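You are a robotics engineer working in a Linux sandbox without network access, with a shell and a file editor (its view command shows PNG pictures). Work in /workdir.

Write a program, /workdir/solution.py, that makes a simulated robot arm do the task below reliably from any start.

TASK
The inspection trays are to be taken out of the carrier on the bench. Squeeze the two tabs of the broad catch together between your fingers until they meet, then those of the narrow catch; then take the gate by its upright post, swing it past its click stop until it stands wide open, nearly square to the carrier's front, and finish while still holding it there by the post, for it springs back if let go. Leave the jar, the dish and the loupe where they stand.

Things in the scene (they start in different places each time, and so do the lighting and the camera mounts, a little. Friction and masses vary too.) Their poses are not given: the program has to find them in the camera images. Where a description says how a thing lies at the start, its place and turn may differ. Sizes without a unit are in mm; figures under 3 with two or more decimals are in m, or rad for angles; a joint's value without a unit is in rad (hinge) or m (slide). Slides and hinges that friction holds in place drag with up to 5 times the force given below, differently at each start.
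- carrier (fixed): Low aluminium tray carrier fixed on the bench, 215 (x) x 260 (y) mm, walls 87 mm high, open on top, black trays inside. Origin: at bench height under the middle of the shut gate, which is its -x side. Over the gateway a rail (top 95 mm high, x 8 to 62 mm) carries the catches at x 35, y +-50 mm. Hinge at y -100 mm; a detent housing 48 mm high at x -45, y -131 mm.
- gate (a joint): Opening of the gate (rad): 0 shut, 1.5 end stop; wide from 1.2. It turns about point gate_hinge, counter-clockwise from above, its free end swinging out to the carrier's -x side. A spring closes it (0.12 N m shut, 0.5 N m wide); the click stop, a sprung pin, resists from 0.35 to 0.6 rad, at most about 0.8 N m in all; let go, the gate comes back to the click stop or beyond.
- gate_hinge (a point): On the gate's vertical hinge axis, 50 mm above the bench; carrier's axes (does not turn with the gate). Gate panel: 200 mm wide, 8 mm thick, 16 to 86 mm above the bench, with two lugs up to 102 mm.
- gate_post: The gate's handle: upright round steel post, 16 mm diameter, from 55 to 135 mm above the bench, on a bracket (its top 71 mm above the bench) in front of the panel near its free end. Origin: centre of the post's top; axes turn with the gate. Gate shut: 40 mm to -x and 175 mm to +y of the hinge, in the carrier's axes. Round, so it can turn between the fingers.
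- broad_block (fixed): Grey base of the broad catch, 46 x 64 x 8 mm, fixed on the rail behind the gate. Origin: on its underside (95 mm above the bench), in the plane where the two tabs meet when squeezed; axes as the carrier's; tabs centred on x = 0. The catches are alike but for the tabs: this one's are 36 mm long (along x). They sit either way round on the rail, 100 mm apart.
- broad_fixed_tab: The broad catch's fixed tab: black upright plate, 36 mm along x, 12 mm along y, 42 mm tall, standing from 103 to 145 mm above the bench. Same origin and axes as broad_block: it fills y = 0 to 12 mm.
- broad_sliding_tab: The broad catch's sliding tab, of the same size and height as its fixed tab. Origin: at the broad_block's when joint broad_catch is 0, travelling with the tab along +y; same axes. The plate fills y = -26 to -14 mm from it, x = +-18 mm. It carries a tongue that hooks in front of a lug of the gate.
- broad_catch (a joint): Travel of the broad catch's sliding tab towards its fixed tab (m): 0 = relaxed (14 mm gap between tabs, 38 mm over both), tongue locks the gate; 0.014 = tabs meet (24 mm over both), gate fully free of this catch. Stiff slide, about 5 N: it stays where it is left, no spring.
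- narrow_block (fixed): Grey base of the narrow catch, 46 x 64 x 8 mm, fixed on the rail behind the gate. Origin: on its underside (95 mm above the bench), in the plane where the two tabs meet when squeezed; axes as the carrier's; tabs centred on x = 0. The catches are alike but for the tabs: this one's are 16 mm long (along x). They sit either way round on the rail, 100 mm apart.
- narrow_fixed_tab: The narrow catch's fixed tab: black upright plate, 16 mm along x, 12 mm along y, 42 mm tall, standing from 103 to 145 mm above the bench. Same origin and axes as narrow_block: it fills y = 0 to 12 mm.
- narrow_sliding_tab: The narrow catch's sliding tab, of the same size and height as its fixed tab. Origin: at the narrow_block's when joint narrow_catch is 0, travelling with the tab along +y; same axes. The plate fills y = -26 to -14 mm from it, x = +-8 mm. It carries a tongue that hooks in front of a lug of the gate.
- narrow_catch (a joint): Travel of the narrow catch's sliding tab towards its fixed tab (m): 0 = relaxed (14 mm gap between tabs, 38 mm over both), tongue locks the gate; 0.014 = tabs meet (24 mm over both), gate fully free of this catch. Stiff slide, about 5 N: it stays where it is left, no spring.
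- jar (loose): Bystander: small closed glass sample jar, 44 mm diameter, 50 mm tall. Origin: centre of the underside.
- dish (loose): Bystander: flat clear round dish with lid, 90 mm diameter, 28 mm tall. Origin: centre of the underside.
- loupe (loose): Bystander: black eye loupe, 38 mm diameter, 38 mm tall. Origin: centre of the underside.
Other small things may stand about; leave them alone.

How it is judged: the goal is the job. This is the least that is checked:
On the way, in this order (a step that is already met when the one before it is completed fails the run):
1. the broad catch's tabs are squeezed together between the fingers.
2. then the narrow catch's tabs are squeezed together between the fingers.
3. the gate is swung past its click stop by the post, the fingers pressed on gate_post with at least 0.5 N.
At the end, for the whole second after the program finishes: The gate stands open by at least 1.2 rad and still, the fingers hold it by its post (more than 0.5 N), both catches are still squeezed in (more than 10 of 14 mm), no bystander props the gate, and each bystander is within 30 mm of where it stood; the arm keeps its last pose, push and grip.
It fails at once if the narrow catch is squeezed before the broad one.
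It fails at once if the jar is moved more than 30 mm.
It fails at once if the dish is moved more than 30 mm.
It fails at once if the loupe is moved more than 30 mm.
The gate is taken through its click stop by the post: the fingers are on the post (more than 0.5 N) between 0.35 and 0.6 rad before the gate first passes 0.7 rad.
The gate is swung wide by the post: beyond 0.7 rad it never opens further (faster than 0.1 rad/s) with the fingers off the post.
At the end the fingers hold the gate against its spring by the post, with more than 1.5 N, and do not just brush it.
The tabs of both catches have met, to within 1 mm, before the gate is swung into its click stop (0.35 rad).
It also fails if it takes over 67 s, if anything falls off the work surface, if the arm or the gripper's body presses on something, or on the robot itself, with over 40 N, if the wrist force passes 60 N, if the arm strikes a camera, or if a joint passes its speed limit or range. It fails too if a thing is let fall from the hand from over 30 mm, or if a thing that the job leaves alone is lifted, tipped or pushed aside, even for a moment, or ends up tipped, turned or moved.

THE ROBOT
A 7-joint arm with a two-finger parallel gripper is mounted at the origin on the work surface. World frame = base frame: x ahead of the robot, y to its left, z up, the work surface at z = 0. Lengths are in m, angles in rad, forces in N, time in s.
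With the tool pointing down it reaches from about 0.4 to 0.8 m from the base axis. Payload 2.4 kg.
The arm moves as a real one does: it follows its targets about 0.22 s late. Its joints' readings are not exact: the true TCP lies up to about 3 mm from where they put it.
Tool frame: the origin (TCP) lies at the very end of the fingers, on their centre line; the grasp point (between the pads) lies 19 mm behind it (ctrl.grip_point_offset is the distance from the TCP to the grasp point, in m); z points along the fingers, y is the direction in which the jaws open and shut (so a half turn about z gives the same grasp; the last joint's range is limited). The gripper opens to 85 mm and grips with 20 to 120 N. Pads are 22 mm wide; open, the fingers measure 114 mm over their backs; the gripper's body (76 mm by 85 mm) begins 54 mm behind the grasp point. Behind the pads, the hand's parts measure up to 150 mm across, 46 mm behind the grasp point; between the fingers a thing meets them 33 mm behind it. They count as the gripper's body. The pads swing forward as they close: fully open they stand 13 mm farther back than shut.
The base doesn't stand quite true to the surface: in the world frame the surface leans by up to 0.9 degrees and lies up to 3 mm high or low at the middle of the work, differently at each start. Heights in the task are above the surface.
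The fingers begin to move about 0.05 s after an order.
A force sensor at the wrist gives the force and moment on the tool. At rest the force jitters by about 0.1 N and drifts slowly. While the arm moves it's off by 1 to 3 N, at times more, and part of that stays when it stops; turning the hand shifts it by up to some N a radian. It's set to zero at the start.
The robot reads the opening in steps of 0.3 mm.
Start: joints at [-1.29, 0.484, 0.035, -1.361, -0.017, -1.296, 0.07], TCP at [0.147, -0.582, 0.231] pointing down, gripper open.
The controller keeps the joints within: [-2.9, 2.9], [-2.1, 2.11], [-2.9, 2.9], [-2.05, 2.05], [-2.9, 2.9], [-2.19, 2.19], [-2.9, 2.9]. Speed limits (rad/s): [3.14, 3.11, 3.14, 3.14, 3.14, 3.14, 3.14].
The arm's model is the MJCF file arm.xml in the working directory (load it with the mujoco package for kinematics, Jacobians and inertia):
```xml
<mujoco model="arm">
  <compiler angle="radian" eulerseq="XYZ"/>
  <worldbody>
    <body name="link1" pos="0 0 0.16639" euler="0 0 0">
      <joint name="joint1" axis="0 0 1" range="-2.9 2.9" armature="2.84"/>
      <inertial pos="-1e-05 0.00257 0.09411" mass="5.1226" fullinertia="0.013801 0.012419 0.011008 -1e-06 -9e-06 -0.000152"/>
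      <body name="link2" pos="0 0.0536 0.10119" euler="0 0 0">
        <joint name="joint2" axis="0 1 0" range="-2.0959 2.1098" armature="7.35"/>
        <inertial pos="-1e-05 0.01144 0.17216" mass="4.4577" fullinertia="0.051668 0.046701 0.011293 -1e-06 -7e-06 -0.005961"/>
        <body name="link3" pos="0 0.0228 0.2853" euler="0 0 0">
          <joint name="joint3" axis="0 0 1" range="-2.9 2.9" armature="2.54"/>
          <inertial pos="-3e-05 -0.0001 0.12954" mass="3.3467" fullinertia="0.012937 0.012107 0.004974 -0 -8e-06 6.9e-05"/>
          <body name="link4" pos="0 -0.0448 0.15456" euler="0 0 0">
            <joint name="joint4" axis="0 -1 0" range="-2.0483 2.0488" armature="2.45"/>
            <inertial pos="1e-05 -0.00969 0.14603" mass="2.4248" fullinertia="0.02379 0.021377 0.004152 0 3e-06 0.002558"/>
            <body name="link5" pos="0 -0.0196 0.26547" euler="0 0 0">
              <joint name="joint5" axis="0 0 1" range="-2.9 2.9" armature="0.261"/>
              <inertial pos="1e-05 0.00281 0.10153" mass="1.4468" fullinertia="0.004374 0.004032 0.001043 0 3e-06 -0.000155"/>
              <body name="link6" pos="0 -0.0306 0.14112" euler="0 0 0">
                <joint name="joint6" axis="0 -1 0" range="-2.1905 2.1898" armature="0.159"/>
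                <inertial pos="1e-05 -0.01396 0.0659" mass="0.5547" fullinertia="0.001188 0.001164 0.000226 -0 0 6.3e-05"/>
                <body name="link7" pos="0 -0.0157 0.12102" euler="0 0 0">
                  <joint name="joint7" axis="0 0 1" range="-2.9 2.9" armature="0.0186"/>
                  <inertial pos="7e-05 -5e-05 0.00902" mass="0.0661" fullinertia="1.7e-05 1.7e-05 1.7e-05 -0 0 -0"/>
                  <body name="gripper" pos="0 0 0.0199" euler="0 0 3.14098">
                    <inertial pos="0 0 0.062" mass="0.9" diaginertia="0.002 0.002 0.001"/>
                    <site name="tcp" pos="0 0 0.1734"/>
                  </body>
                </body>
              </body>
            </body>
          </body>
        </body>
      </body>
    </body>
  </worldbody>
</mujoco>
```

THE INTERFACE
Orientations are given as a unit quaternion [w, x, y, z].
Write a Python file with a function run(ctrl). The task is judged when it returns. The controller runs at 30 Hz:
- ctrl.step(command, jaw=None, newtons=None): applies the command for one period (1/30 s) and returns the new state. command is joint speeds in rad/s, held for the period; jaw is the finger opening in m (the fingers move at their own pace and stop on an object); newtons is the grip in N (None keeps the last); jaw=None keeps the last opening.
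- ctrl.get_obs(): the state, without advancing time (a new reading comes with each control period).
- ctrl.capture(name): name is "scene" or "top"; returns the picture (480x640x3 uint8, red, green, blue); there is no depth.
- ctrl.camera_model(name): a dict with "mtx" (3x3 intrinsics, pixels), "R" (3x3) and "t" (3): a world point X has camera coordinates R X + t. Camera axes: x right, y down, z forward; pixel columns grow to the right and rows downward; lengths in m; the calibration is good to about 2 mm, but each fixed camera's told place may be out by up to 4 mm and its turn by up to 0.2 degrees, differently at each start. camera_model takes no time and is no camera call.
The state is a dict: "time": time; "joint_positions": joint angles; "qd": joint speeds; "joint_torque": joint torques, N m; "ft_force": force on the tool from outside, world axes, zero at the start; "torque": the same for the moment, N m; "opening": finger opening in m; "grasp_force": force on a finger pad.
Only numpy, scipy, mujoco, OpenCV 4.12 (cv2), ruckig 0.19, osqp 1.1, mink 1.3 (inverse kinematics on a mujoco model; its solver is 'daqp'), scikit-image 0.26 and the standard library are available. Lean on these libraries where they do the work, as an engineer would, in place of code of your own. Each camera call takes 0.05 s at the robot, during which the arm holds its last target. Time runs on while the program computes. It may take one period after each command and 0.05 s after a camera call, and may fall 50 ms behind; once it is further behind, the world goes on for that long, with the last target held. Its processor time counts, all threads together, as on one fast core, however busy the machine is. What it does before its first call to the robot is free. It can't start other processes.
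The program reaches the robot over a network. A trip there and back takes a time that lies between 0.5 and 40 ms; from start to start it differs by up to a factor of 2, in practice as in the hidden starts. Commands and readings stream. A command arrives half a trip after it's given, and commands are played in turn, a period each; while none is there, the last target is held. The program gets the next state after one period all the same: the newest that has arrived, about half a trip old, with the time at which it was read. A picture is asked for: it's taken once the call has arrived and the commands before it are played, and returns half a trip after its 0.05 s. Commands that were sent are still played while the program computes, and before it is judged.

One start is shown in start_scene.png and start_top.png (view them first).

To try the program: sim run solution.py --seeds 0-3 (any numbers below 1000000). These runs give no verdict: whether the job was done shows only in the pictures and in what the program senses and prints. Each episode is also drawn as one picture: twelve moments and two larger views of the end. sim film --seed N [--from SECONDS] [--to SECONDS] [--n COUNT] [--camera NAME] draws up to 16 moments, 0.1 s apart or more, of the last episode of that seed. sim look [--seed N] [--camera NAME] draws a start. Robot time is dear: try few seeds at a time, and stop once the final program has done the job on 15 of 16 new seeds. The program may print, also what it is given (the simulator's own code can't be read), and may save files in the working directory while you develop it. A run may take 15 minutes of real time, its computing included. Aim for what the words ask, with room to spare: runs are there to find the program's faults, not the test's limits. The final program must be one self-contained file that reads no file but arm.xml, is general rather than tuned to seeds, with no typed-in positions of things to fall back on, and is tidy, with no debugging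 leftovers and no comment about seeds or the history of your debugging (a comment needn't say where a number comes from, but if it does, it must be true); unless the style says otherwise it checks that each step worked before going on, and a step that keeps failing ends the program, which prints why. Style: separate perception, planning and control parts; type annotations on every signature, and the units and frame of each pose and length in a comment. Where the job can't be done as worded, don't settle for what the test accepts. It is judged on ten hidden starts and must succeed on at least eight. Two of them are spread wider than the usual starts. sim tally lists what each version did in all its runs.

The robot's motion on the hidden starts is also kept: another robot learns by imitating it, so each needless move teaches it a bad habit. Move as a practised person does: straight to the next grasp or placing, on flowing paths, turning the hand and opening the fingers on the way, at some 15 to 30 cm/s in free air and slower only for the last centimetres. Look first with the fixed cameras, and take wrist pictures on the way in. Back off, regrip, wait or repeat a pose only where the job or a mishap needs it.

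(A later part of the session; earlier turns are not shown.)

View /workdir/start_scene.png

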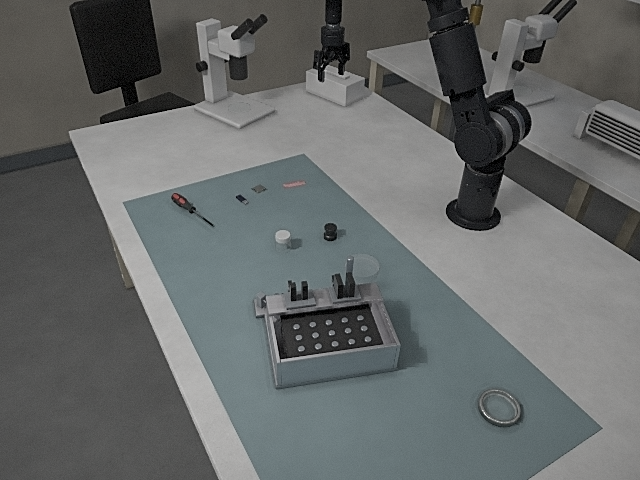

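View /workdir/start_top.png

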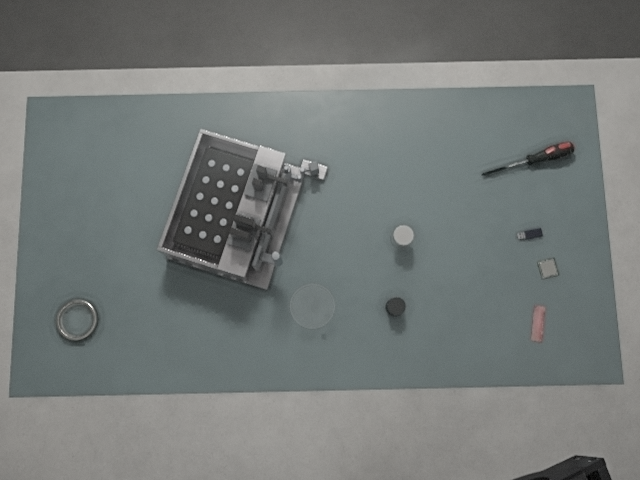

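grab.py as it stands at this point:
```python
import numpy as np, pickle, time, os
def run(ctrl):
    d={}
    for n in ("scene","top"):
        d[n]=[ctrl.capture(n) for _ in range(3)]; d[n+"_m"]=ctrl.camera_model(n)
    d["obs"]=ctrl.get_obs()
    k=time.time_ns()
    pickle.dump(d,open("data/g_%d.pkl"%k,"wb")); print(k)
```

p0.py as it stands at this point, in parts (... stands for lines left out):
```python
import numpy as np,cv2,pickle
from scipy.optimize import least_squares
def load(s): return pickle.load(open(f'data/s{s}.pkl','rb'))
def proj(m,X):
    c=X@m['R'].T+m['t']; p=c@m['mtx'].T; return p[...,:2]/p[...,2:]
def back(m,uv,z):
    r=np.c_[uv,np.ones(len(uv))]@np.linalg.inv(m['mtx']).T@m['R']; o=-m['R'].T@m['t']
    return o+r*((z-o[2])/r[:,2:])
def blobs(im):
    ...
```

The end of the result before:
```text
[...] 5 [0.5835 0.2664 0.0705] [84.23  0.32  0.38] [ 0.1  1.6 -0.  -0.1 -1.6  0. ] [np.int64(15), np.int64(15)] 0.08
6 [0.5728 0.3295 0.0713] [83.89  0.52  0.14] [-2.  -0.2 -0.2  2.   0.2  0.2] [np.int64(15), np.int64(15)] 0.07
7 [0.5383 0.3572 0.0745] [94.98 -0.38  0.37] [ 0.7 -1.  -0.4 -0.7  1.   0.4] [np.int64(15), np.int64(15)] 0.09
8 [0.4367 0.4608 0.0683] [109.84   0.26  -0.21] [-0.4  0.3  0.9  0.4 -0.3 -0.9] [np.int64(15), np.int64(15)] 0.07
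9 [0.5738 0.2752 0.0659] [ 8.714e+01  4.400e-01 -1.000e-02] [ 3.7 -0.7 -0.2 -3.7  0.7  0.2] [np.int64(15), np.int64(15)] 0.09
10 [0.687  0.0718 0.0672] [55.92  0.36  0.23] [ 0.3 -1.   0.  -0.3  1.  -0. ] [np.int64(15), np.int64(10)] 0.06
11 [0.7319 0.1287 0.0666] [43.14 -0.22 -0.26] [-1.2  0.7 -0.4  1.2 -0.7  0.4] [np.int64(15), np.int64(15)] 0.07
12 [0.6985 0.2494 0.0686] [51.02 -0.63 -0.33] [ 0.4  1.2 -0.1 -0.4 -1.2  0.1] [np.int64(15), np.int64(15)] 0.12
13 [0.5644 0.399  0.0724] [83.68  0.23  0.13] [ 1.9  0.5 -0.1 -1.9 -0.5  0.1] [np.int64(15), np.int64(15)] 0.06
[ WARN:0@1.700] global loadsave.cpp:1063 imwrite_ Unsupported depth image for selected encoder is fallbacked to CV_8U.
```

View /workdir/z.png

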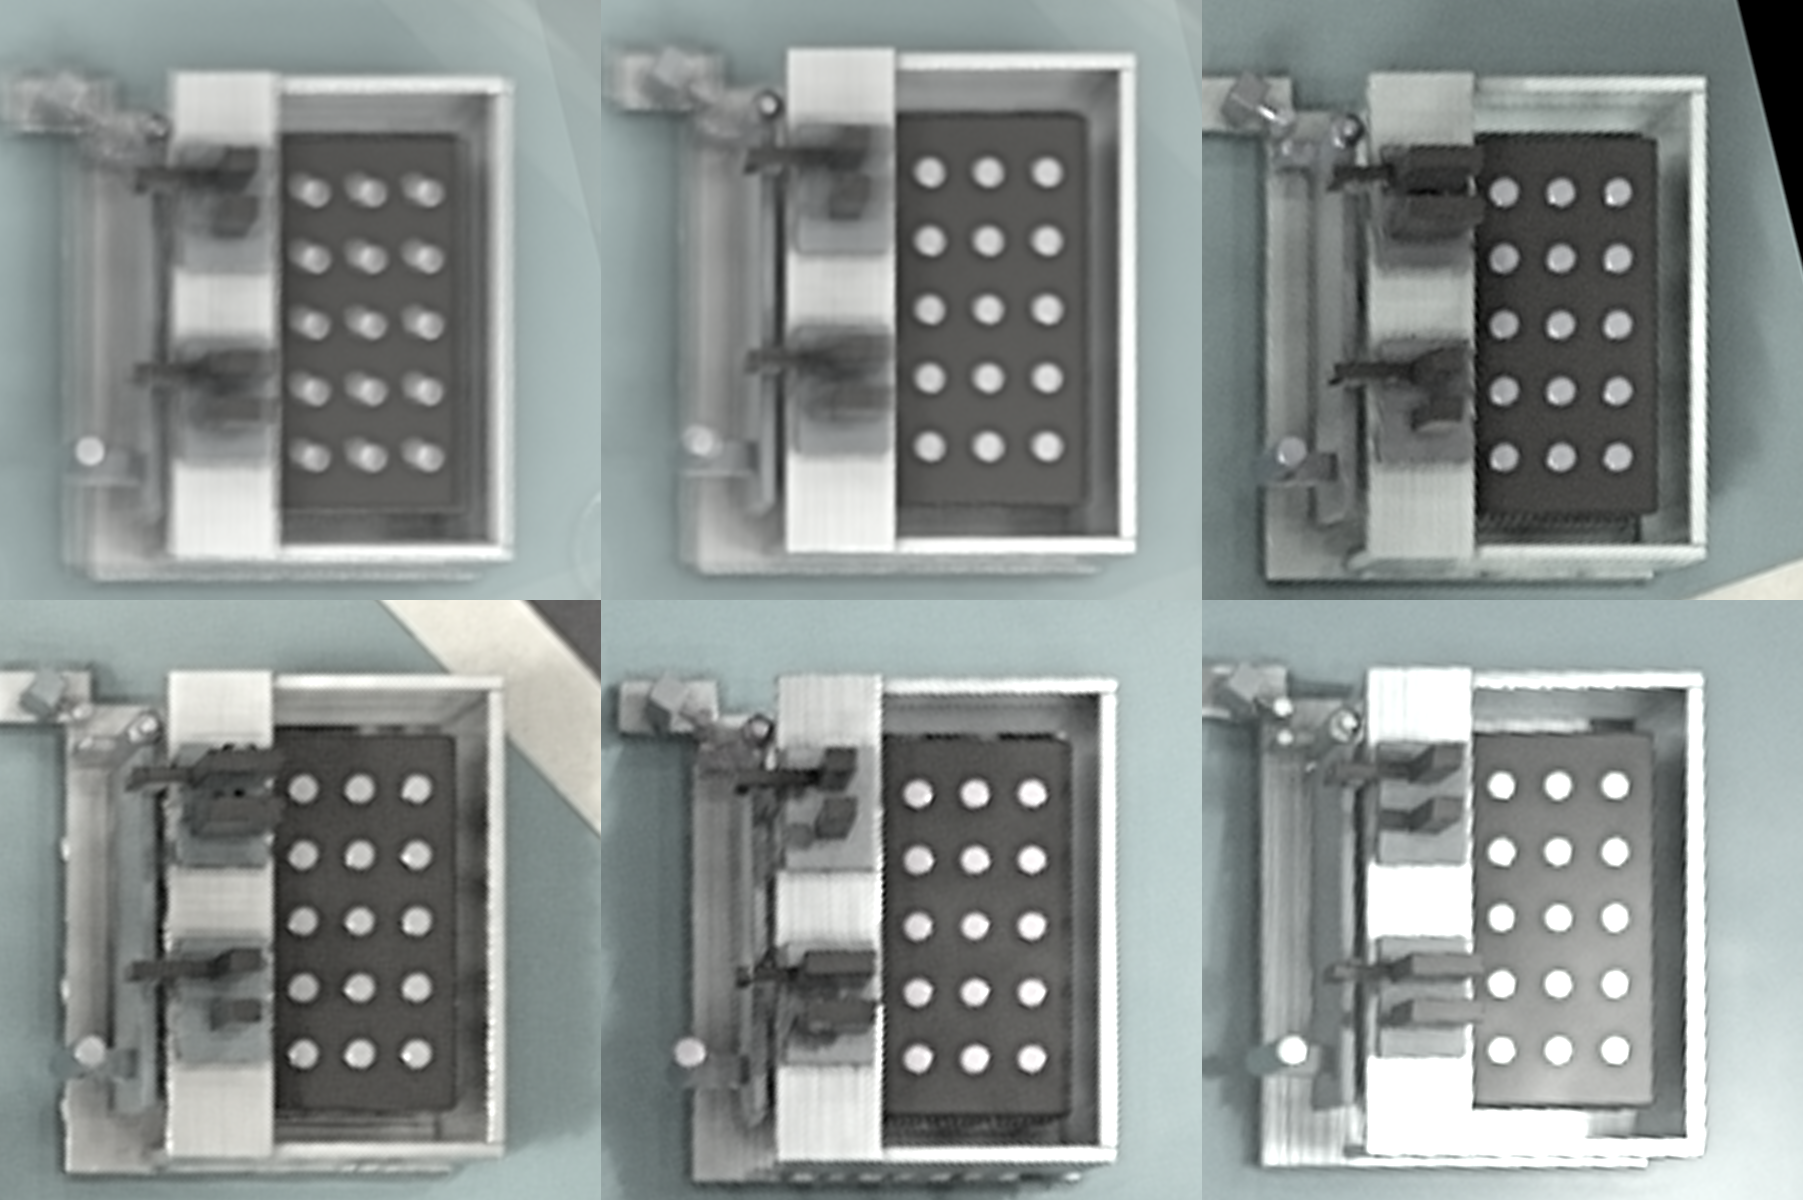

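```bash
cd /workdir; cat > part1.py <<'E'
"""Squeeze the carrier's two catches, then swing its gate open by the post and hold it.

Units are m, rad, N and s unless a comment says otherwise. Frames:
  world    the robot's base frame.
  carrier  origin on the bench under the middle of the shut gate, x into the carrier, z up.
A hand pose is the TCP's world position and a yaw about world z, fingers pointing down;
at yaw 0 the jaws move along world y.
"""
from __future__ import annotations

from dataclasses import dataclass, replace
from itertools import product
from typing import Any, Iterator

import cv2
import mink
import mujoco
import numpy as np
from ruckig import InputParameter, Ruckig, Trajectory
from scipy.interpolate import BSpline
from scipy.optimize import least_squares
from scipy.spatial.transform import Rotation
from skimage.feature import peak_local_max

Array = np.ndarray

# ---------------------------------------------------------------------------------------
# The carrier (m, carrier frame)
# ---------------------------------------------------------------------------------------
# The 3 x 5 bright discs on the top tray; pitch and place were measured from pictures.
DISC_PITCH = (0.030, 0.035)
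DISC_CENTRE = np.array([0.115, 0.0, 0.070])
DISCS = DISC_CENTRE + [(i * DISC_PITCH[0], j * DISC_PITCH[1], 0.0)
                       for i in (-1, 0, 1) for j in (-2, -1, 0, 1, 2)]
RAIL_ENDS = [((0.015, 0.055), y, (0.095, 0.095)) for y in ((-0.115, -0.095), (0.095, 0.115))]
CATCH_X, CATCH_YS = 0.035, (-0.050, 0.050)      # where the tabs meet
TAB_YS = ((-0.026, -0.014), (0.0, 0.012))       # sliding and fixed tab, from where they meet
TAB_Z = (0.103, 0.145)
BROAD_LENGTH, NARROW_LENGTH = 0.036, 0.016      # tabs along x
TABS_RELAXED, TABS_MET = 0.038, 0.024           # width over both tabs
HINGE = np.array([0.0, -0.100, 0.0])
HINGE_TO_POST = np.array([-0.040, 0.175, 0.0])  # gate shut
POST_DIAMETER = 0.016


class TaskError(RuntimeError):
    """A step did not work; the message says why."""


@dataclass(frozen=True)
class Carrier:
    """The carrier's frame in the world."""
    origin: Array       # m, world
    rotation: Rotation  # carrier axes to world axes

    @property
    def yaw(self) -> float:
        """Heading of the carrier's x axis (rad, world)."""
        return float(self.rotation.as_euler("zyx")[0])

    def to_world(self, points: Array) -> Array:
        """Carrier points (m) to world points (m)."""
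        return self.rotation.apply(points) + self.origin

    def shifted(self, shift: Array) -> Carrier:
        """The same frame moved by shift (m, world)."""
        return replace(self, origin=self.origin + shift)


# ---------------------------------------------------------------------------------------
# Perception
# ---------------------------------------------------------------------------------------
CAMERAS = ("top", "scene")
MIN_DISCS = 6           # matched discs for a camera to count
MIN_DISCS_IN_ALL = 14   # over both cameras
MIN_RAIL_CONTRAST = 0.3  # log grey level, rail over tabs
MIN_TAB_CONTRAST = 0.1   # log grey level, between the two catches' outer strips

Box = tuple[tuple[float, float], ...]  # x, y and z extent (m, carrier frame)


@dataclass(frozen=True)
class View:
    """One grey picture and the camera that took it."""
    grey: Array
    mtx: Array  # intrinsics, pixels
    R: Array    # world axes to camera axes
    t: Array    # m, world origin in the camera frame

    def project(self, points: Array) -> Array:
        """World points (m) to pixels."""
        rays = (points @ self.R.T + self.t) @ self.mtx.T
        return rays[:, :2] / rays[:, 2:]

    def on_plane(self, pixels: Array, height: float) -> Array:
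        """World xy (m) at which the pixels' rays meet the plane z = height (m, world)."""
        rays = np.c_[pixels, np.ones(len(pixels))] @ np.linalg.inv(self.mtx).T @ self.R
        eye = -self.R.T @ self.t
        return (eye + rays * (height - eye[2]) / rays[:, 2:])[:, :2]

    def silhouette(self, carrier: Carrier, boxes: list[Box]) -> Array:
        """Mask of the pixels that the boxes cover."""
        mask = np.zeros(self.grey.shape, np.uint8)
        for box in boxes:
            corners = self.project(carrier.to_world(np.array(list(product(*box)))))
            hull = cv2.convexHull(np.round(corners * 16).astype(np.int32))
            cv2.fillConvexPoly(mask, hull, 1, shift=4)
        return mask.astype(bool)

    def brightness(self, mask: Array) -> float:
        """Mean log grey level under the mask; NaN if it is out of the picture."""
        return float(np.log(self.grey[mask] + 5.0).mean()) if mask.any() else np.nan


def take_view(ctrl: Any, name: str) -> View:
    """Take a picture with a fixed camera."""
    model = ctrl.camera_model(name)
    grey = cv2.cvtColor(ctrl.capture(name), cv2.COLOR_RGB2GRAY).astype(np.float32)
    return View(grey, *(np.asarray(model[key], float) for key in ("mtx", "R", "t")))


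def find_spots(grey: Array) -> Array:
    """Centres (pixels) of the small bright spots that are dark all round."""
    reach = 7  # pixels: clear of a disc, short of its neighbours
    ring = cv2.circle(np.zeros((2 * reach + 1,) * 2, np.uint8), (reach, reach), reach, 1)
    rows, cols = np.mgrid[-reach:reach + 1, -reach:reach + 1]
    inside = np.hypot(rows, cols) < reach - 0.6
    smooth = cv2.GaussianBlur(grey, (0, 0), 0.7)
    level = np.log(smooth + 5.0)
    contrast = cv2.GaussianBlur(level, (0, 0), 1.3) - cv2.dilate(level, ring)
    spots = []
    for row, col in peak_local_max(contrast, min_distance=4, threshold_abs=0.12,
                                   exclude_border=reach, num_peaks=60):
        patch = smooth[row - reach:row + reach + 1, col - reach:col + reach + 1]
        dark = np.median(patch[ring > 0])
        bright = np.median(smooth[row - 1:row + 2, col - 1:col + 2])
        weight = np.clip(2.0 * (patch - dark) / max(bright - dark, 1.0) - 0.5, 0, 1) * inside
        if weight.any():
            spots.append((col + np.average(cols, weights=weight),
                          row + np.average(rows, weights=weight)))
    return np.reshape(spots, (-1, 2))


def match_discs(carrier: Carrier, spots: Array) -> tuple[Array, Array]:
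    """Indices of discs and of the spots (m, world xy) that fit them but for a common shift."""
    none = np.zeros(0, int)
    if len(spots) == 0:
        return none, none
    gaps = spots[None] - carrier.to_world(DISCS)[:, None, :2]
    nearest = np.linalg.norm(gaps, axis=2).argmin(axis=1)
    gaps = gaps[np.arange(len(DISCS)), nearest]
    near = np.linalg.norm(gaps, axis=1) < 0.02
    if not near.any():
        return none, none
    fits = np.linalg.norm(gaps - np.median(gaps[near], axis=0), axis=1) < 0.005
    return np.flatnonzero(fits), nearest[fits]


def guess_carriers(spots: Array) -> Iterator[Carrier]:
    """Carrier poses that put the middle disc and the next one in y on two spots (m, world xy)."""
    steps = spots[None] - spots[:, None]
    for i, j in np.argwhere(abs(np.linalg.norm(steps, axis=2) - DISC_PITCH[1]) < 0.002):
        rotation = Rotation.from_euler("z", np.arctan2(-steps[i, j, 0], steps[i, j, 1]))
        yield Carrier(np.r_[spots[i], DISC_CENTRE[2]] - rotation.apply(DISC_CENTRE), rotation)


def refine_carrier(guess: Carrier, sightings: list[tuple[View, Array, Array]]
                   ) -> tuple[Carrier, list[View]]:
    """Fit the pose to (view, disc indices, pixels), along with each camera's place error.

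    Returns the carrier, and the views with their places corrected to agree with it.
    """
    def unpack(x: Array) -> tuple[Carrier, list[View]]:
        carrier = Carrier(guess.origin + x[:3], Rotation.from_rotvec(x[3:6]) * guess.rotation)
        return carrier, [replace(view, t=view.t + error)
                         for (view, _, _), error in zip(sightings, x[6:].reshape(-1, 3))]

    def residuals(x: Array) -> Array:
        carrier, views = unpack(x)
        discs = carrier.to_world(DISCS)
        misfit = [(view.project(discs[index]) - pixels).ravel() / 0.3
                  for view, (_, index, pixels) in zip(views, sightings)]
        # Expected sizes: bench height (m), bench lean (rad), camera place errors (m).
        return np.concatenate([*misfit, x[2:3] / 0.004, x[3:5] / 0.008, x[6:] / 0.003])

    return unpack(least_squares(residuals, np.zeros(6 + 3 * len(sightings)), x_scale=0.01).x)


def tab_boxes(catch_y: float, length: float) -> list[Box]:
    """The two relaxed tabs, of the given length (m), of the catch at catch_y (m, carrier)."""
    return [((CATCH_X - length / 2, CATCH_X + length / 2), (catch_y + low, catch_y + high), TAB_Z)
            for low, high in TAB_YS]


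def rail_contrast(carrier: Carrier, views: list[View]) -> float:
    """How much brighter the rail is than the tabs: large only with the carrier right way round."""
    tabs = [box for y in CATCH_YS for box in tab_boxes(y, NARROW_LENGTH)]
    return float(np.nansum([view.brightness(view.silhouette(carrier, RAIL_ENDS))
                            - view.brightness(view.silhouette(carrier, tabs)) for view in views]))


def outer_strip_brightness(carrier: Carrier, view: View, catch_y: float) -> float:
    """Brightness where broad tabs at catch_y (m, carrier) would show but narrow ones would not."""
    return view.brightness(view.silhouette(carrier, tab_boxes(catch_y, BROAD_LENGTH))
                           & ~view.silhouette(carrier, tab_boxes(catch_y, NARROW_LENGTH)))


def locate_carrier(views: list[View]) -> tuple[Carrier, list[View]]:
    """The carrier's pose, and the views corrected to agree with it."""
    pixels = [find_spots(view.grey) for view in views]
    spots = [view.on_plane(found, DISC_CENTRE[2]) for view, found in zip(views, pixels)]
    guesses = [guess for found in spots for guess in guess_carriers(found)]
    counts = [sum(len(match_discs(guess, found)[0]) for found in spots) for guess in guesses]
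    if max(counts, default=0) < MIN_DISCS_IN_ALL:
        raise TaskError("the carrier's tray is not to be seen")
    best = guesses[int(np.argmax(counts))]
    # The discs look the same after a half turn about their middle.
    turned = Carrier(best.to_world(DISC_CENTRE * [2, 2, 0]),
                     Rotation.from_euler("z", np.pi) * best.rotation)
    best = max(best, turned, key=lambda guess: rail_contrast(guess, views))
    matches = [match_discs(best, found) for found in spots]
    carrier, views = refine_carrier(best, [
        (view, discs, found[index])
        for view, found, (discs, index) in zip(views, pixels, matches) if len(discs) >= MIN_DISCS])
    if rail_contrast(carrier, views) < MIN_RAIL_CONTRAST:
        raise TaskError("the catches are not to be seen on the carrier's rail")
    return carrier, views


def order_catches(carrier: Carrier, views: list[View]) -> tuple[float, float]:
    """The y (m, carrier frame) of the broad catch and of the narrow catch."""
    first, second = CATCH_YS
    contrast = np.nansum([outer_strip_brightness(carrier, view, second)
                          - outer_strip_brightness(carrier, view, first) for view in views])
    if abs(contrast) < MIN_TAB_CONTRAST:
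        raise TaskError("the broad catch cannot be told from the narrow one")
    return (first, second) if contrast > 0 else (second, first)

E
cat > tp.py <<'E'
import sys,glob,pickle,time,numpy as np,cv2
import importlib; S=importlib.import_module(sys.argv[1])
class C:
    def __init__(s,d): s.d=d
    def capture(s,n): return s.d[n][0]
    def camera_model(s,n): return s.d[n+'_m']
T=[]
for f in sorted(glob.glob('data/s*.pkl'),key=lambda f:int(f[6:-4])):
    d=pickle.load(open(f,'rb')); t=time.process_time()
    v=[S.take_view(C(d),n) for n in S.CAMERAS]; c,v=S.locate_carrier(v); o=S.order_catches(c,v); t=time.process_time()-t
    tu=S.Carrier(c.to_world(S.DISC_CENTRE*[2,2,0]),c.rotation*S.Rotation.from_euler('z',np.pi))
    print(f,c.origin.round(4),np.degrees(c.rotation.as_euler('zyx')).round(1),len(v),o[0],'rail %.2f %.2f'%(S.rail_contrast(c,v),S.rail_contrast(tu,v)),np.round([S.outer_strip_brightness(c,w,.05)-S.outer_strip_brightness(c,w,-.05) for w in v],2),'%.2f'%t)
    for w,n in zip(v,S.CAMERAS):
        p=w.project(c.to_world(np.array([[.02,0,.12]])))[0]
        im=cv2.resize(np.clip(d[n][0][:,:,::-1]*1.4,0,255).astype(np.uint8),None,fx=3,fy=3,interpolation=cv2.INTER_CUBIC)
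        for y,l in zip(o,(.036,.016)):
            for b in S.tab_boxes(y,l):
                q=w.project(c.to_world(np.array(list(S.product(*b)))))*3+1
                cv2.polylines(im,[cv2.convexHull(q.round().astype(np.int32))],True,(0,0,255) if l>.02 else (0,255,0))
        cv2.circle(im,tuple((w.project(c.to_world(np.array([[-.04,.075,.135]])))[0]*3+1).round().astype(int).tolist()),2,(255,0,0),-1)
        T.append(cv2.getRectSubPix(im,(280,280),tuple((p*3).tolist())))
T=T[-42:]
while len(T)%6: T.append(T[0]*0)
cv2.imwrite('z.png',np.vstack([np.hstack(T[i:i+6]) for i in range(0,len(T),6)]))
E
python tp.py part1
python - <<'E'
from p0 import *
import mujoco
d=load(0)
print('microscope',back(d['scene_m'],np.array([[190,97],[240,112],[271,94],[222,80.]]),0).round(2),'box',back(d['scene_m'],np.array([[302,75],[341,89],[360,78.]]),0).round(2))
m=mujoco.MjModel.from_xml_path('arm.xml');D=mujoco.MjData(m);D.qpos[:]=d['obs']['joint_positions'];mujoco.mj_forward(m,D);print(D.site_xpos,D.site_xmat.reshape(3,3).round(3))
E
```

View /workdir/z.png

```text
data/s0.pkl [0.5912 0.1302 0.0048] [71.1  0.2  0.3] 2 0.05 rail 1.75 0.38 [-0.24 -0.44] 0.05
data/s1.pkl [ 0.5435  0.1479 -0.0023] [95.1  0.4  0. ] 2 0.05 rail 1.93 0.26 [-0.15 -0.77] 0.04
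data/s2.pkl [ 5.757e-01  1.832e-01 -1.000e-04] [88.8 -0.2  0.3] 2 0.05 rail 2.09 0.20 [-0.33 -0.73] 0.04
data/s3.pkl [ 0.6021  0.033  -0.0011] [66.2 -0.5 -0.1] 2 0.05 rail 1.63 0.54 [-0.29 -0.78] 0.03
data/s4.pkl [0.5352 0.1488 0.0008] [95.1  0.6 -0. ] 2 0.05 rail 1.94 0.08 [-0.38 -0.57] 0.03
data/s5.pkl [ 5.716e-01  1.523e-01 -1.000e-04] [84.2  0.3  0.3] 2 -0.05 rail 2.16 0.19 [0.26 0.77] 0.03
data/s6.pkl [0.56   0.2153 0.0008] [83.9  0.5  0.1] 2 -0.05 rail 1.72 0.05 [0.26 0.67] 0.03
data/s7.pkl [0.5485 0.2429 0.0027] [95.  -0.3  0.3] 2 0.05 rail 1.80 0.15 [-0.44 -0.67] 0.04
data/s8.pkl [ 0.4756  0.3525 -0.0009] [109.8   0.2  -0.2] 2 -0.05 rail 2.04 0.10 [0.13 0.62] 0.04
data/s9.pkl [ 0.5677  0.1604 -0.0026] [87.1  0.4 -0. ] 2 -0.05 rail 2.10 0.34 [0.32 0.7 ] 0.03
data/s10.pkl [ 0.6222 -0.0231 -0.0018] [55.9  0.3  0.2] 2 0.05 rail 1.52 0.30 [-0.26 -0.42] 0.03
data/s11.pkl [ 0.6481  0.05   -0.0021] [43.1 -0.2 -0.2] 2 -0.05 rail 2.40 0.56 [0.14 0.75] 0.04
data/s12.pkl [ 0.6268  0.1596 -0.001 ] [51.  -0.6 -0.3] 2 0.05 rail 2.60 0.33 [-0.07 -0.71] 0.04
data/s13.pkl [0.5515 0.2849 0.0015] [83.7  0.2  0.1] 2 0.05 rail 2.22 0.33 [ 0.02 -0.82] 0.03
microscope [[ 0.48 -1.03  0.  ]
 [ 0.36 -0.82  0.  ]
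 [ 0.2  -0.9   0.  ]
 [ 0.32 -1.1   0.  ]] box [[ 0.01 -0.99 -0.  ]
 [-0.07 -0.8   0.  ]
 [-0.19 -0.85  0.  ]]
[[ 0.14665903 -0.58178773  0.23126334]] [[ 0.244 -0.97   0.   ]
 [-0.97  -0.244  0.   ]
 [-0.    -0.    -1.   ]]
```

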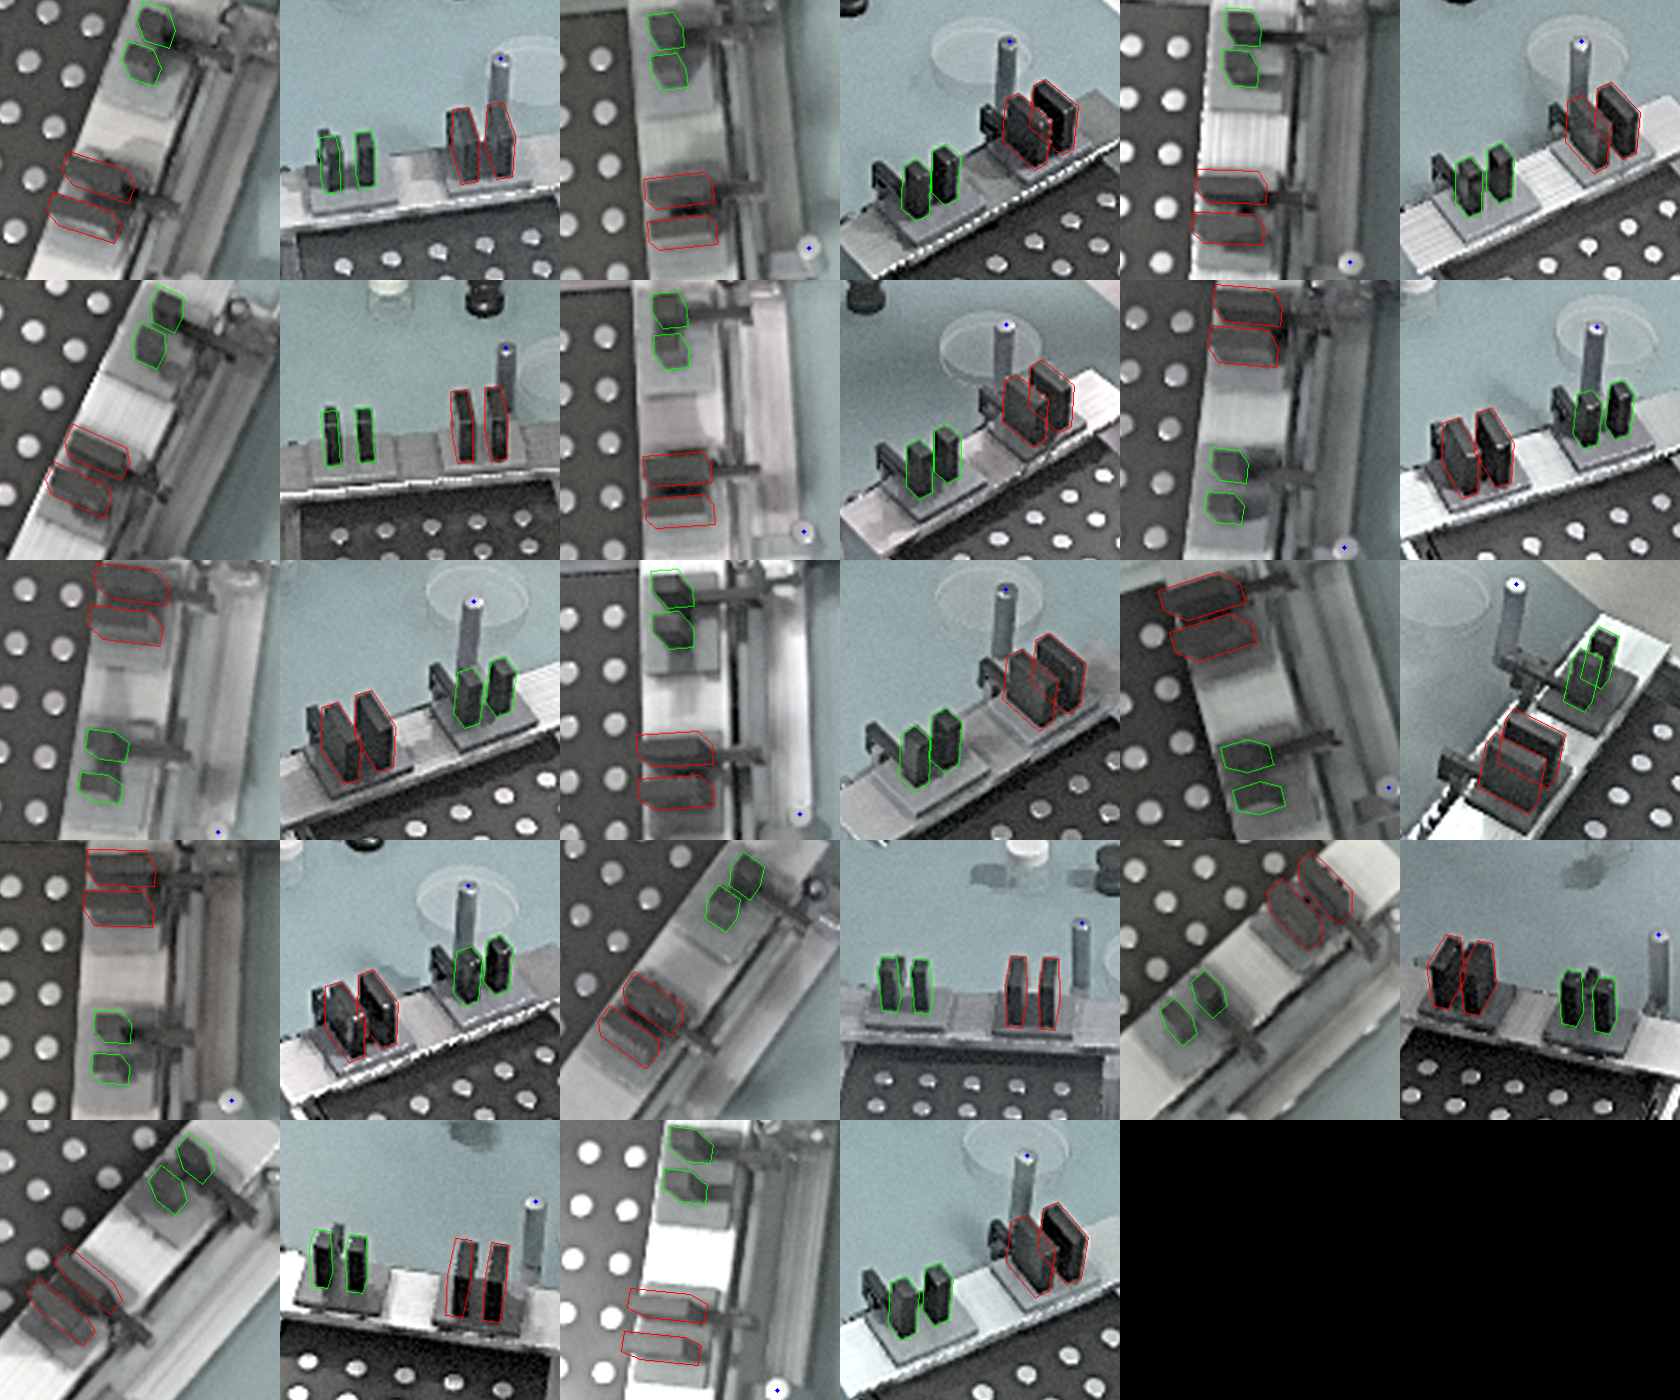

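```bash
cd /workdir; cat > part2.py <<'E'

# ---------------------------------------------------------------------------------------
# Planning
# ---------------------------------------------------------------------------------------
PERIOD = 1 / 30
# Speed, acceleration and jerk limits.
CROSS_LIMITS = np.array([0.28, 0.7, 4.0])   # m, free air
LIFT_LIMITS = np.array([0.20, 0.8, 6.0])    # m
DROP_LIMITS = np.array([0.15, 0.35, 2.0])   # m, easing into the last centimetres
TURN_LIMITS = np.array([1.6, 4.0, 20.0])    # rad, hand
SWING_LIMITS = np.array([0.8, 1.0, 4.0])    # rad, gate
MIN_REACH = 0.47      # m from the base axis, in the middle of a crossing
# TCP heights (m above the bench).
CLEAR_HEIGHT = 0.156  # below this the hand moves only up or down
HOP_HEIGHT = 0.176
TAB_GRIP_HEIGHT = 0.117
POST_GRIP_HEIGHT = 0.107
GATE_WIDE = 1.43      # rad, short of the end stop at 1.5


def progress(*spans: tuple[float, Array]) -> Array:
    """Rest-to-rest progress, 0 to 1, one value a period, within every (distance, limits)."""
    limits = np.min([limit / max(abs(distance), 1e-4) for distance, limit in spans], axis=0)
    request, trajectory = InputParameter(1), Trajectory(1)
    request.current_position, request.target_position = [0.0], [1.0]
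    request.max_velocity, request.max_acceleration, request.max_jerk = limits[:, None].tolist()
    Ruckig(1).calculate(request, trajectory)
    times = np.linspace(0, trajectory.duration, int(np.ceil(trajectory.duration / PERIOD)) + 1)
    return np.array([trajectory.at_time(t)[0][0] for t in times])


def ground_track(start: Array, goal: Array) -> tuple[Array, Array]:
    """Points (m, world xy) and their distances along a line, bowed if it nears the base."""
    middle = (start + goal) / 2
    radius = np.linalg.norm(middle)
    wanted = min(MIN_REACH, np.linalg.norm(start), np.linalg.norm(goal))
    bow = middle / radius * max(wanted - radius, 0.0)
    share = np.linspace(0, 1, 200)[:, None]
    points = start + share * (goal - start) + 4 * share * (1 - share) * bow
    return points, np.r_[0, np.cumsum(np.linalg.norm(np.diff(points, axis=0), axis=1))]


def plan_hop(start: Array, goal: Array, bench: float) -> Array:
    """Hand poses (world x, y, z, yaw), one a period: up, across and down in one flowing arch.

    bench is the bench's height at the carrier (m, world).
    """
    top, clear = max(start[2], bench + HOP_HEIGHT), bench + CLEAR_HEIGHT
    points, along = ground_track(start[:2], goal[:2])
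    turn = goal[3] - start[3]
    lift = (top - start[2]) * progress((top - start[2], LIFT_LIMITS))
    cross = progress((along[-1], CROSS_LIMITS), (turn, TURN_LIMITS))
    drop = (top - goal[2]) * progress((top - goal[2], DROP_LIMITS))
    cross_at = max(int(np.argmax(start[2] + lift >= clear)) - 2, 0)
    drop_at = max(cross_at + len(cross) - 2 - int(np.argmax(top - drop <= clear)), cross_at)
    ticks = np.arange(1, max(drop_at + len(drop), cross_at + len(cross), len(lift)))
    lift, cross, drop = (part[np.clip(ticks - at, 0, len(part) - 1)]
                         for part, at in ((lift, 0), (cross, cross_at), (drop, drop_at)))
    x, y = (np.interp(cross * along[-1], along, points[:, axis]) for axis in (0, 1))
    return np.c_[x, y, start[2] + lift - drop, start[3] + cross * turn]


def catch_pose(carrier: Carrier, catch_y: float, width: float, yaw: float) -> Array:
    """Hand pose (world) centred on the catch at catch_y when its tabs span width (m)."""
    middle = catch_y - (width - TABS_MET) / 2
    return np.r_[carrier.to_world(np.array([CATCH_X, middle, TAB_GRIP_HEIGHT])), yaw]


def post_pose(carrier: Carrier, angle: float, shut_yaw: float) -> Array:
    """Hand pose (world) on the post, turned with the gate opened by angle (rad)."""
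    post = HINGE + Rotation.from_euler("z", angle).apply(HINGE_TO_POST)
    return np.r_[carrier.to_world(post + [0, 0, POST_GRIP_HEIGHT]), shut_yaw + angle]


def choose_yaws(carrier: Carrier) -> tuple[float, float]:
    """Hand yaws (rad, world) for the catches and for the post of the shut gate.

    The jaws move along the carrier's y at the catches and along its x at the post. The last
    joint is at mid-range when the yaw equals the hand's bearing from the base, so the half
    turn is chosen that keeps both grasps nearest to that.
    """
    bearing = np.arctan2(carrier.origin[1], carrier.origin[0])
    between = bearing + (carrier.yaw - np.pi / 4 - bearing + np.pi / 2) % np.pi - np.pi / 2
    return between + np.pi / 4, between - np.pi / 4

E
cat > part3.py <<'E'

# ---------------------------------------------------------------------------------------
# Control
# ---------------------------------------------------------------------------------------
MAX_JOINT_SPEED = 2.5  # rad/s
FINGERS_DOWN = Rotation.from_euler("x", np.pi)


class Arm:
    """Streams hand poses to the robot as joint speeds."""

    def __init__(self, ctrl: Any) -> None:
        model = mujoco.MjModel.from_xml_path("arm.xml")
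        self.ctrl = ctrl
        self.target = mink.Configuration(model)    # the joint targets sent so far
        self.measured = mink.Configuration(model)
        self.hand_task = mink.FrameTask("tcp", "site", position_cost=1.0, orientation_cost=0.5)
        self.elbow_task = mink.PostureTask(model, cost=[0, 0, 0.01, 0, 0, 0, 0])
        self.limits = [mink.ConfigurationLimit(model, min_distance_from_limits=0.02),
                       mink.VelocityLimit(model, {model.joint(i).name: MAX_JOINT_SPEED
                                                  for i in range(model.njnt)})]
        self.state = ctrl.get_obs()
        self.target.update(np.array(self.state["joint_positions"]))
        self.elbow_task.set_target_from_configuration(self.target)
        tcp = self.target.get_transform_frame_to_world("tcp", "site")
        x_axis = tcp.rotation().as_matrix()[:, 0]
        # The last hand pose asked for (world x, y, z, yaw).
        self.pose = np.r_[tcp.translation(), np.arctan2(x_axis[1], x_axis[0])]

    @property
    def position(self) -> Array:
        """Where the joint readings put the TCP (m, world)."""
        self.measured.update(np.array(self.state["joint_positions"]))
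        return self.measured.get_transform_frame_to_world("tcp", "site").translation().copy()

    @property
    def force(self) -> Array:
        """Force on the tool (N, world)."""
        return np.array(self.state["ft_force"])

    def step(self, pose: Array, jaw: float | None = None, newtons: float | None = None) -> None:
        """Spend one period moving the target to the hand pose (world x, y, z, yaw)."""
        rotation = (Rotation.from_euler("z", pose[3]) * FINGERS_DOWN).as_matrix()
        self.hand_task.set_target(
            mink.SE3.from_rotation_and_translation(mink.SO3.from_matrix(rotation), pose[:3]))
        speeds = mink.solve_ik(self.target, [self.hand_task, self.elbow_task], PERIOD, "daqp",
                               damping=1e-6, limits=self.limits)
        self.target.integrate_inplace(speeds, PERIOD)
        self.pose = np.array(pose)
        self.state = self.ctrl.step(speeds, jaw=jaw, newtons=newtons)

E
cat > logwrap.py <<'E'

import pickle as _pk, time as _tm
_LOG=[]; _run=run; _step=Arm.step; _D={}
def _s(self,pose,jaw=None,newtons=None):
    _step(self,pose,jaw,newtons)
    import sys
    _LOG.append(dict(self.state,pose=np.array(pose),jaw=jaw,pos=self.position,qc=self.target.q.copy(),fn=sys._getframe(1).f_code.co_name))
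Arm.step=_s
_tv=take_view
def take_view(ctrl,name):
    class P:
        def camera_model(s,n): return _D.setdefault(n+'_m',ctrl.camera_model(n))
        def capture(s,n):
            im=ctrl.capture(n); _D.setdefault(n,[im]); return im
    return _tv(P(),name)
def run(ctrl):
    try: _run(ctrl)
    finally:
        _D['log']=_LOG; _D['end']={n:ctrl.capture(n) for n in CAMERAS}; k=_tm.time_ns(); _pk.dump(_D,open('data/g_%d.pkl'%k,'wb')); print('LOG',k)
E
cat > go.sh <<'E'
#!/bin/bash
# go.sh prog seeds
cat $1 logwrap.py > dev.py; sim run dev.py --seeds $2 | tee log.txt
python - <<'P'
import re,os
for s,k in re.findall(r'seed (\d+):.*?LOG (\d+)',open('log.txt').read(),re.S): os.rename(f'data/g_{k}.pkl',f'data/s{s}.pkl')
P
E
chmod +x go.sh
cat part1.py part2.py part3.py > exp.py; cat >> exp.py <<'E'
def run(ctrl):
    arm=Arm(ctrl)
    c,v=locate_carrier([take_view(ctrl,n) for n in CAMERAS]); b,n=order_catches(c,v); y,yp=choose_yaws(c)
    for p in plan_hop(arm.pose,catch_pose(c,b,.044,y),c.origin[2]): arm.step(p,.068,20)
    for i in range(20): arm.step(p)
    f0=arm.force; j=.068
    while j>.02 and np.linalg.norm(arm.force-f0)<20:
        j-=.0007; arm.step(p,j)
    for i in range(15): arm.step(p,j)
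    p=p+np.r_[c.rotation.apply([0,.002,0]),0]
    for i in range(20): arm.step(p,j)
    for i in range(15): arm.step(p,.06)
E
./go.sh exp.py 3
cat > show.py <<'E'
import sys,pickle,numpy as np,part1 as S
from tp0 import C
d=pickle.load(open(f'data/s{sys.argv[1]}.pkl','rb')); c,v=S.locate_carrier([S.take_view(C(d),n) for n in S.CAMERAS])
np.set_printoptions(precision=1,suppress=True,floatmode='fixed',linewidth=200); R=c.rotation.inv()
a,b,k=float(sys.argv[2]),float(sys.argv[3]),int(sys.argv[4])
for l in d['log'][::k]:
    if a<=l['time']<=b: print('%.2f'%l['time'],l['fn'][:7],R.apply(l['pose'][:3]-c.origin)*1e3,R.apply(l['pos']-c.origin)*1e3,'F',R.apply(l['ft_force']),'jaw %.1f %.1f g %.1f'%((l['jaw'] or 0)*1e3,l['opening']*1e3,l['grasp_force']))
E
cat > tp0.py <<'E'
class C:
    def __init__(s,d): s.d=d
    def capture(s,n): return s.d[n][0]
    def camera_model(s,n): return s.d[n+'_m']
E
python show.py 3 0 3.5 8; python show.py 3 3.5 20 2
```

```text
seed 3: ran (9.26 s)
  peaks (forces smoothed over 0.04 s; joint_speed as a share of its limit): {'wrist_N': 18.61, 'joint_speed': 0.19}
  printed:
    LOG 1799221498937432842
seed 3 drawn, picture: /workdir/pics/film_15_3.png
1 run
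0.14 run [-745.7  166.8  235.4] [-745.8  166.8  235.4] F [-0.1  0.1 -0.0] jaw 68.0 85.3 g 0.0
0.41 run [-730.1  161.8  235.3] [-745.3  166.3  236.2] F [-0.4  0.1 -0.4] jaw 68.0 68.1 g 0.0
0.68 run [-671.9  144.2  235.0] [-720.1  158.8  235.4] F [-0.1  0.7 -0.4] jaw 68.0 68.1 g 0.0
0.94 run [-600.4  124.6  234.7] [-659.5  140.1  235.7] F [-0.8  0.4 -0.5] jaw 68.0 68.1 g 0.0
1.21 run [-528.3  106.9  234.4] [-588.6  120.7  235.6] F [-0.5 -0.3 -1.1] jaw 68.0 68.1 g 0.0
1.48 run [-455.8   91.2  234.1] [-516.6  103.5  235.2] F [ 0.3 -1.1 -0.7] jaw 68.0 68.1 g 0.0
1.74 run [-382.9   77.6  233.8] [-444.1   88.2  234.9] F [-1.4 -2.1  0.8] jaw 68.0 68.1 g 0.0
2.01 run [-309.6   66.0  233.6] [-371.3   75.0  234.6] F [ 0.5  1.1 -0.5] jaw 68.0 68.1 g 0.0
2.27 run [-236.0   56.5  233.3] [-298.1   64.8  234.3] F [ 1.0 -1.0 -1.0] jaw 68.0 68.1 g 0.0
2.54 run [-162.2   49.0  233.1] [-224.4   55.3  234.2] F [-1.4  0.6  0.5] jaw 68.0 68.1 g 0.0
2.81 run [-88.2  43.6 232.2] [-150.3   48.3  234.0] F [-0.4 -0.1 -0.9] jaw 68.0 68.1 g 0.0
3.08 run [-15.0  40.3 216.0] [-76.3  43.0 231.0] F [-2.5  2.1  0.2] jaw 68.0 68.1 g 0.0
3.34 run [ 29.9  39.5 179.7] [ -7.2  40.9 210.7] F [-1.1  0.2 -1.0] jaw 68.0 68.1 g 0.0
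3.54 run [ 35.1  39.7 150.4] [ 24.1  40.4 183.5] F [ 0.5  1.8 -0.8] jaw 68.0 68.1 g 0.0
3.61 run [ 35.1  39.8 141.5] [ 29.5  39.4 174.2] F [ 0.2  0.5 -0.2] jaw 68.0 68.1 g 0.0
3.67 run [ 35.0  39.8 133.7] [ 32.3  39.0 164.5] F [-0.2  0.5 -0.4] jaw 68.0 68.1 g 0.0
3.74 run [ 35.0  39.9 127.5] [ 33.4  39.2 154.8] F [ 0.1 -0.2  0.6] jaw 68.0 68.1 g 0.0
3.81 run [ 35.0  39.9 122.8] [ 33.8  39.5 145.7] F [ 0.8 -0.3 -0.5] jaw 68.0 68.1 g 0.0
3.88 run [ 35.0  40.0 119.5] [ 34.0  39.6 137.9] F [-0.2  0.5 -0.8] jaw 68.0 68.1 g 0.0
3.94 run [ 35.0  40.0 117.7] [ 34.2  39.7 131.3] F [ 0.3  0.4 -0.1] jaw 68.0 68.1 g 0.0
4.01 run [ 35.0  40.0 117.1] [ 34.3  39.7 126.3] F [-0.7 -0.4 -0.4] jaw 68.0 68.1 g 0.0
4.08 run [ 35.0  40.0 117.0] [ 34.4  39.8 122.6] F [-0.8  0.5 -0.3] jaw 68.0 68.1 g 0.0
4.14 run [ 35.0  40.0 117.0] [ 34.6  39.8 120.3] F [-0.5 -0.2 -1.1] jaw 0.0 68.1 g 0.0
4.21 run [ 35.0  40.0 117.0] [ 34.7  39.7 119.0] F [ 0.1 -0.2 -0.4] jaw 0.0 68.1 g 0.0
4.28 run [ 35.0  40.0 117.0] [ 34.9  39.7 118.3] F [-0.2 -0.1 -0.4] jaw 0.0 68.1 g 0.0
4.34 run [ 35.0  40.0 117.0] [ 35.0  39.7 117.9] F [-0.7  0.4 -0.5] jaw 0.0 68.1 g 0.0
4.41 run [ 35.0  40.0 117.0] [ 35.0  39.7 117.7] F [-0.6  0.5 -0.3] jaw 0.0 68.1 g 0.0
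4.47 run [ 35.0  40.0 117.0] [ 35.0  39.8 117.5] F [-0.5  0.6  0.0] jaw 0.0 68.1 g 0.0
4.54 run [ 35.0  40.0 117.0] [ 35.0  39.8 117.4] F [-0.6  0.7 -0.1] jaw 0.0 68.1 g 0.0
4.61 run [ 35.0  40.0 117.0] [ 35.0  39.9 117.3] F [-0.6  0.4 -0.0] jaw 0.0 68.1 g 0.0
4.67 run [ 35.0  40.0 117.0] [ 35.0  39.9 117.2] F [-0.6  0.6 -0.1] jaw 0.0 68.1 g 0.0
4.74 run [ 35.0  40.0 117.0] [ 35.0  39.9 117.2] F [-0.5  0.5 -0.1] jaw 0.0 68.1 g 0.0
4.81 run [ 35.0  40.0 117.0] [ 35.0  39.9 117.1] F [-0.4  0.5 -0.1] jaw 66.6 67.8 g 0.0
4.88 run [ 35.0  40.0 117.0] [ 35.0  39.9 117.1] F [-0.3  0.6 -0.2] jaw 65.2 66.3 g 0.0
4.94 run [ 35.0  40.0 117.0] [ 35.0  39.9 117.1] F [-0.4  0.6 -0.2] jaw 63.8 65.0 g 0.0
5.01 run [ 35.0  40.0 117.0] [ 35.0  39.9 117.1] F [-0.5  0.7 -0.2] jaw 62.4 63.5 g 0.0
5.08 run [ 35.0  40.0 117.0] [ 35.0  40.0 117.0] F [-0.5  0.4 -0.3] jaw 61.0 62.2 g 0.0
5.14 run [ 35.0  40.0 117.0] [ 35.0  39.9 117.1] F [-0.4  0.5 -0.2] jaw 59.6 60.7 g 0.0
5.21 run [ 35.0  40.0 117.0] [ 35.0  40.0 117.0] F [-0.5  0.6 -0.4] jaw 58.2 59.4 g 0.0
5.28 run [ 35.0  40.0 117.0] [ 35.0  39.9 117.0] F [-0.3  0.6 -0.3] jaw 56.8 57.9 g 0.0
5.34 run [ 35.0  40.0 117.0] [ 35.0  40.0 117.0] F [-0.4  0.6 -0.4] jaw 55.4 56.6 g 0.0
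5.41 run [ 35.0  40.0 117.0] [ 35.0  40.0 117.0] F [-0.3  0.5 -0.4] jaw 54.0 55.1 g 0.0
5.47 run [ 35.0  40.0 117.0] [ 35.0  39.9 117.1] F [-0.4  0.6 -0.5] jaw 52.6 53.8 g 0.0
5.54 run [ 35.0  40.0 117.0] [ 35.0  40.0 117.0] F [-0.4  0.4 -0.4] jaw 51.2 52.3 g 0.0
5.61 run [ 35.0  40.0 117.0] [ 35.0  39.9 117.1] F [-0.3  0.4 -0.3] jaw 49.8 51.1 g 0.0
5.67 run [ 35.0  40.0 117.0] [ 35.0  39.9 117.0] F [-0.3  0.2 -0.3] jaw 48.4 49.5 g 0.0
5.74 run [ 35.0  40.0 117.0] [ 35.0  39.9 117.0] F [-0.2  0.4 -0.3] jaw 47.0 48.3 g 0.0
5.81 run [ 35.0  40.0 117.0] [ 35.0  39.9 117.0] F [-0.3  0.4 -0.2] jaw 45.6 46.7 g 0.0
5.88 run [ 35.0  40.0 117.0] [ 35.0  40.0 117.1] F [-0.2  0.4 -0.4] jaw 44.2 45.2 g 0.0
5.94 run [ 35.0  40.0 117.0] [ 35.0  40.1 117.1] F [-0.4  7.1  5.5] jaw 42.8 43.9 g 3.2
6.01 run [ 35.0  40.0 117.0] [ 34.9  40.8 117.0] F [ 0.2 10.0  7.0] jaw 41.4 42.7 g 4.2
6.08 run [ 35.0  40.0 117.0] [ 34.9  41.5 116.9] F [ 0.4 12.2  9.8] jaw 40.0 41.1 g 5.5
6.14 run [ 35.0  40.0 117.0] [ 34.9  42.2 116.8] F [ 0.2 14.8 12.1] jaw 38.6 39.9 g 6.8
6.21 run [ 35.0  40.0 117.0] [ 34.9  42.9 116.8] F [-0.1 17.1 14.7] jaw 37.9 38.6 g 8.0
6.28 run [ 35.0  40.0 117.0] [ 34.9  43.2 116.7] F [-0.9 12.8 11.1] jaw 37.9 38.1 g 6.4
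6.34 run [ 35.0  40.0 117.0] [ 34.9  43.2 116.7] F [-0.6 12.9 11.8] jaw 37.9 38.1 g 6.6
6.41 run [ 35.0  40.0 117.0] [ 34.8  43.2 116.8] F [-0.5 12.8 11.7] jaw 37.9 38.1 g 6.5
6.47 run [ 35.0  40.0 117.0] [ 34.9  43.2 116.7] F [-0.8 12.9 11.7] jaw 37.9 38.1 g 6.5
6.54 run [ 35.0  40.0 117.0] [ 34.9  43.2 116.8] F [-0.6 12.9 11.7] jaw 37.9 38.1 g 6.5
6.61 run [ 35.0  40.0 117.0] [ 34.8  43.2 116.8] F [-0.6 12.9 11.7] jaw 37.9 38.1 g 6.5
6.67 run [ 35.0  40.0 117.0] [ 34.9  43.2 116.8] F [-0.7 12.9 11.8] jaw 37.9 38.1 g 6.5
6.74 run [ 35.0  42.0 117.0] [ 34.9  43.2 116.7] F [-0.6 12.9 11.8] jaw 37.9 38.1 g 6.5
6.81 run [ 35.0  42.0 117.0] [ 34.8  43.3 116.6] F [-0.2  9.4  8.1] jaw 37.9 38.1 g 4.7
6.88 run [ 35.0  42.0 117.0] [ 34.9  43.3 116.1] F [-0.7  7.0  5.3] jaw 37.9 38.1 g 3.4
6.94 run [ 35.0  42.0 117.0] [ 34.9  43.3 115.8] F [-0.4  5.3  3.6] jaw 37.9 37.8 g 2.5
7.01 run [ 35.0  42.0 117.0] [ 34.9  43.3 115.7] F [-0.5  4.7  3.2] jaw 37.9 37.8 g 2.2
7.08 run [ 35.0  42.0 117.0] [ 34.9  43.3 115.8] F [-0.9  4.9  2.0] jaw 37.9 37.8 g 2.4
7.14 run [ 35.0  42.0 117.0] [ 34.9  43.3 115.8] F [-0.4  5.5  0.4] jaw 37.9 37.8 g 2.6
7.21 run [ 35.0  42.0 117.0] [ 34.9  43.3 115.8] F [-0.2  5.2 -0.3] jaw 37.9 37.8 g 2.5
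7.28 run [ 35.0  42.0 117.0] [ 34.9  43.3 115.8] F [-0.4  5.3 -0.6] jaw 37.9 37.8 g 2.5
7.34 run [ 35.0  42.0 117.0] [ 34.9  43.3 115.8] F [-0.4  5.2 -0.9] jaw 37.9 37.8 g 2.5
7.41 run [ 35.0  42.0 117.0] [ 34.9  43.1 115.8] F [-0.7  1.0 -1.7] jaw 60.0 38.6 g 0.0
7.47 run [ 35.0  42.0 117.0] [ 35.2  41.9 116.1] F [-0.2  0.1 -0.5] jaw 60.0 47.5 g 0.0
7.54 run [ 35.0  42.0 117.0] [ 35.2  41.9 116.3] F [-0.4  0.1 -0.5] jaw 60.0 57.4 g 0.0
7.61 run [ 35.0  42.0 117.0] [ 35.2  41.8 116.5] F [-0.6  0.1 -0.5] jaw 60.0 59.9 g 0.0
7.67 run [ 35.0  42.0 117.0] [ 35.2  41.8 116.6] F [-0.6 -0.1 -0.3] jaw 60.0 59.9 g 0.0
7.74 run [ 35.0  42.0 117.0] [ 35.2  41.8 116.7] F [-0.6 -0.1 -0.5] jaw 60.0 59.9 g 0.0
7.81 run [ 35.0  42.0 117.0] [ 35.2  41.8 116.7] F [-0.7  0.1 -0.5] jaw 60.0 59.9 g 0.0
```

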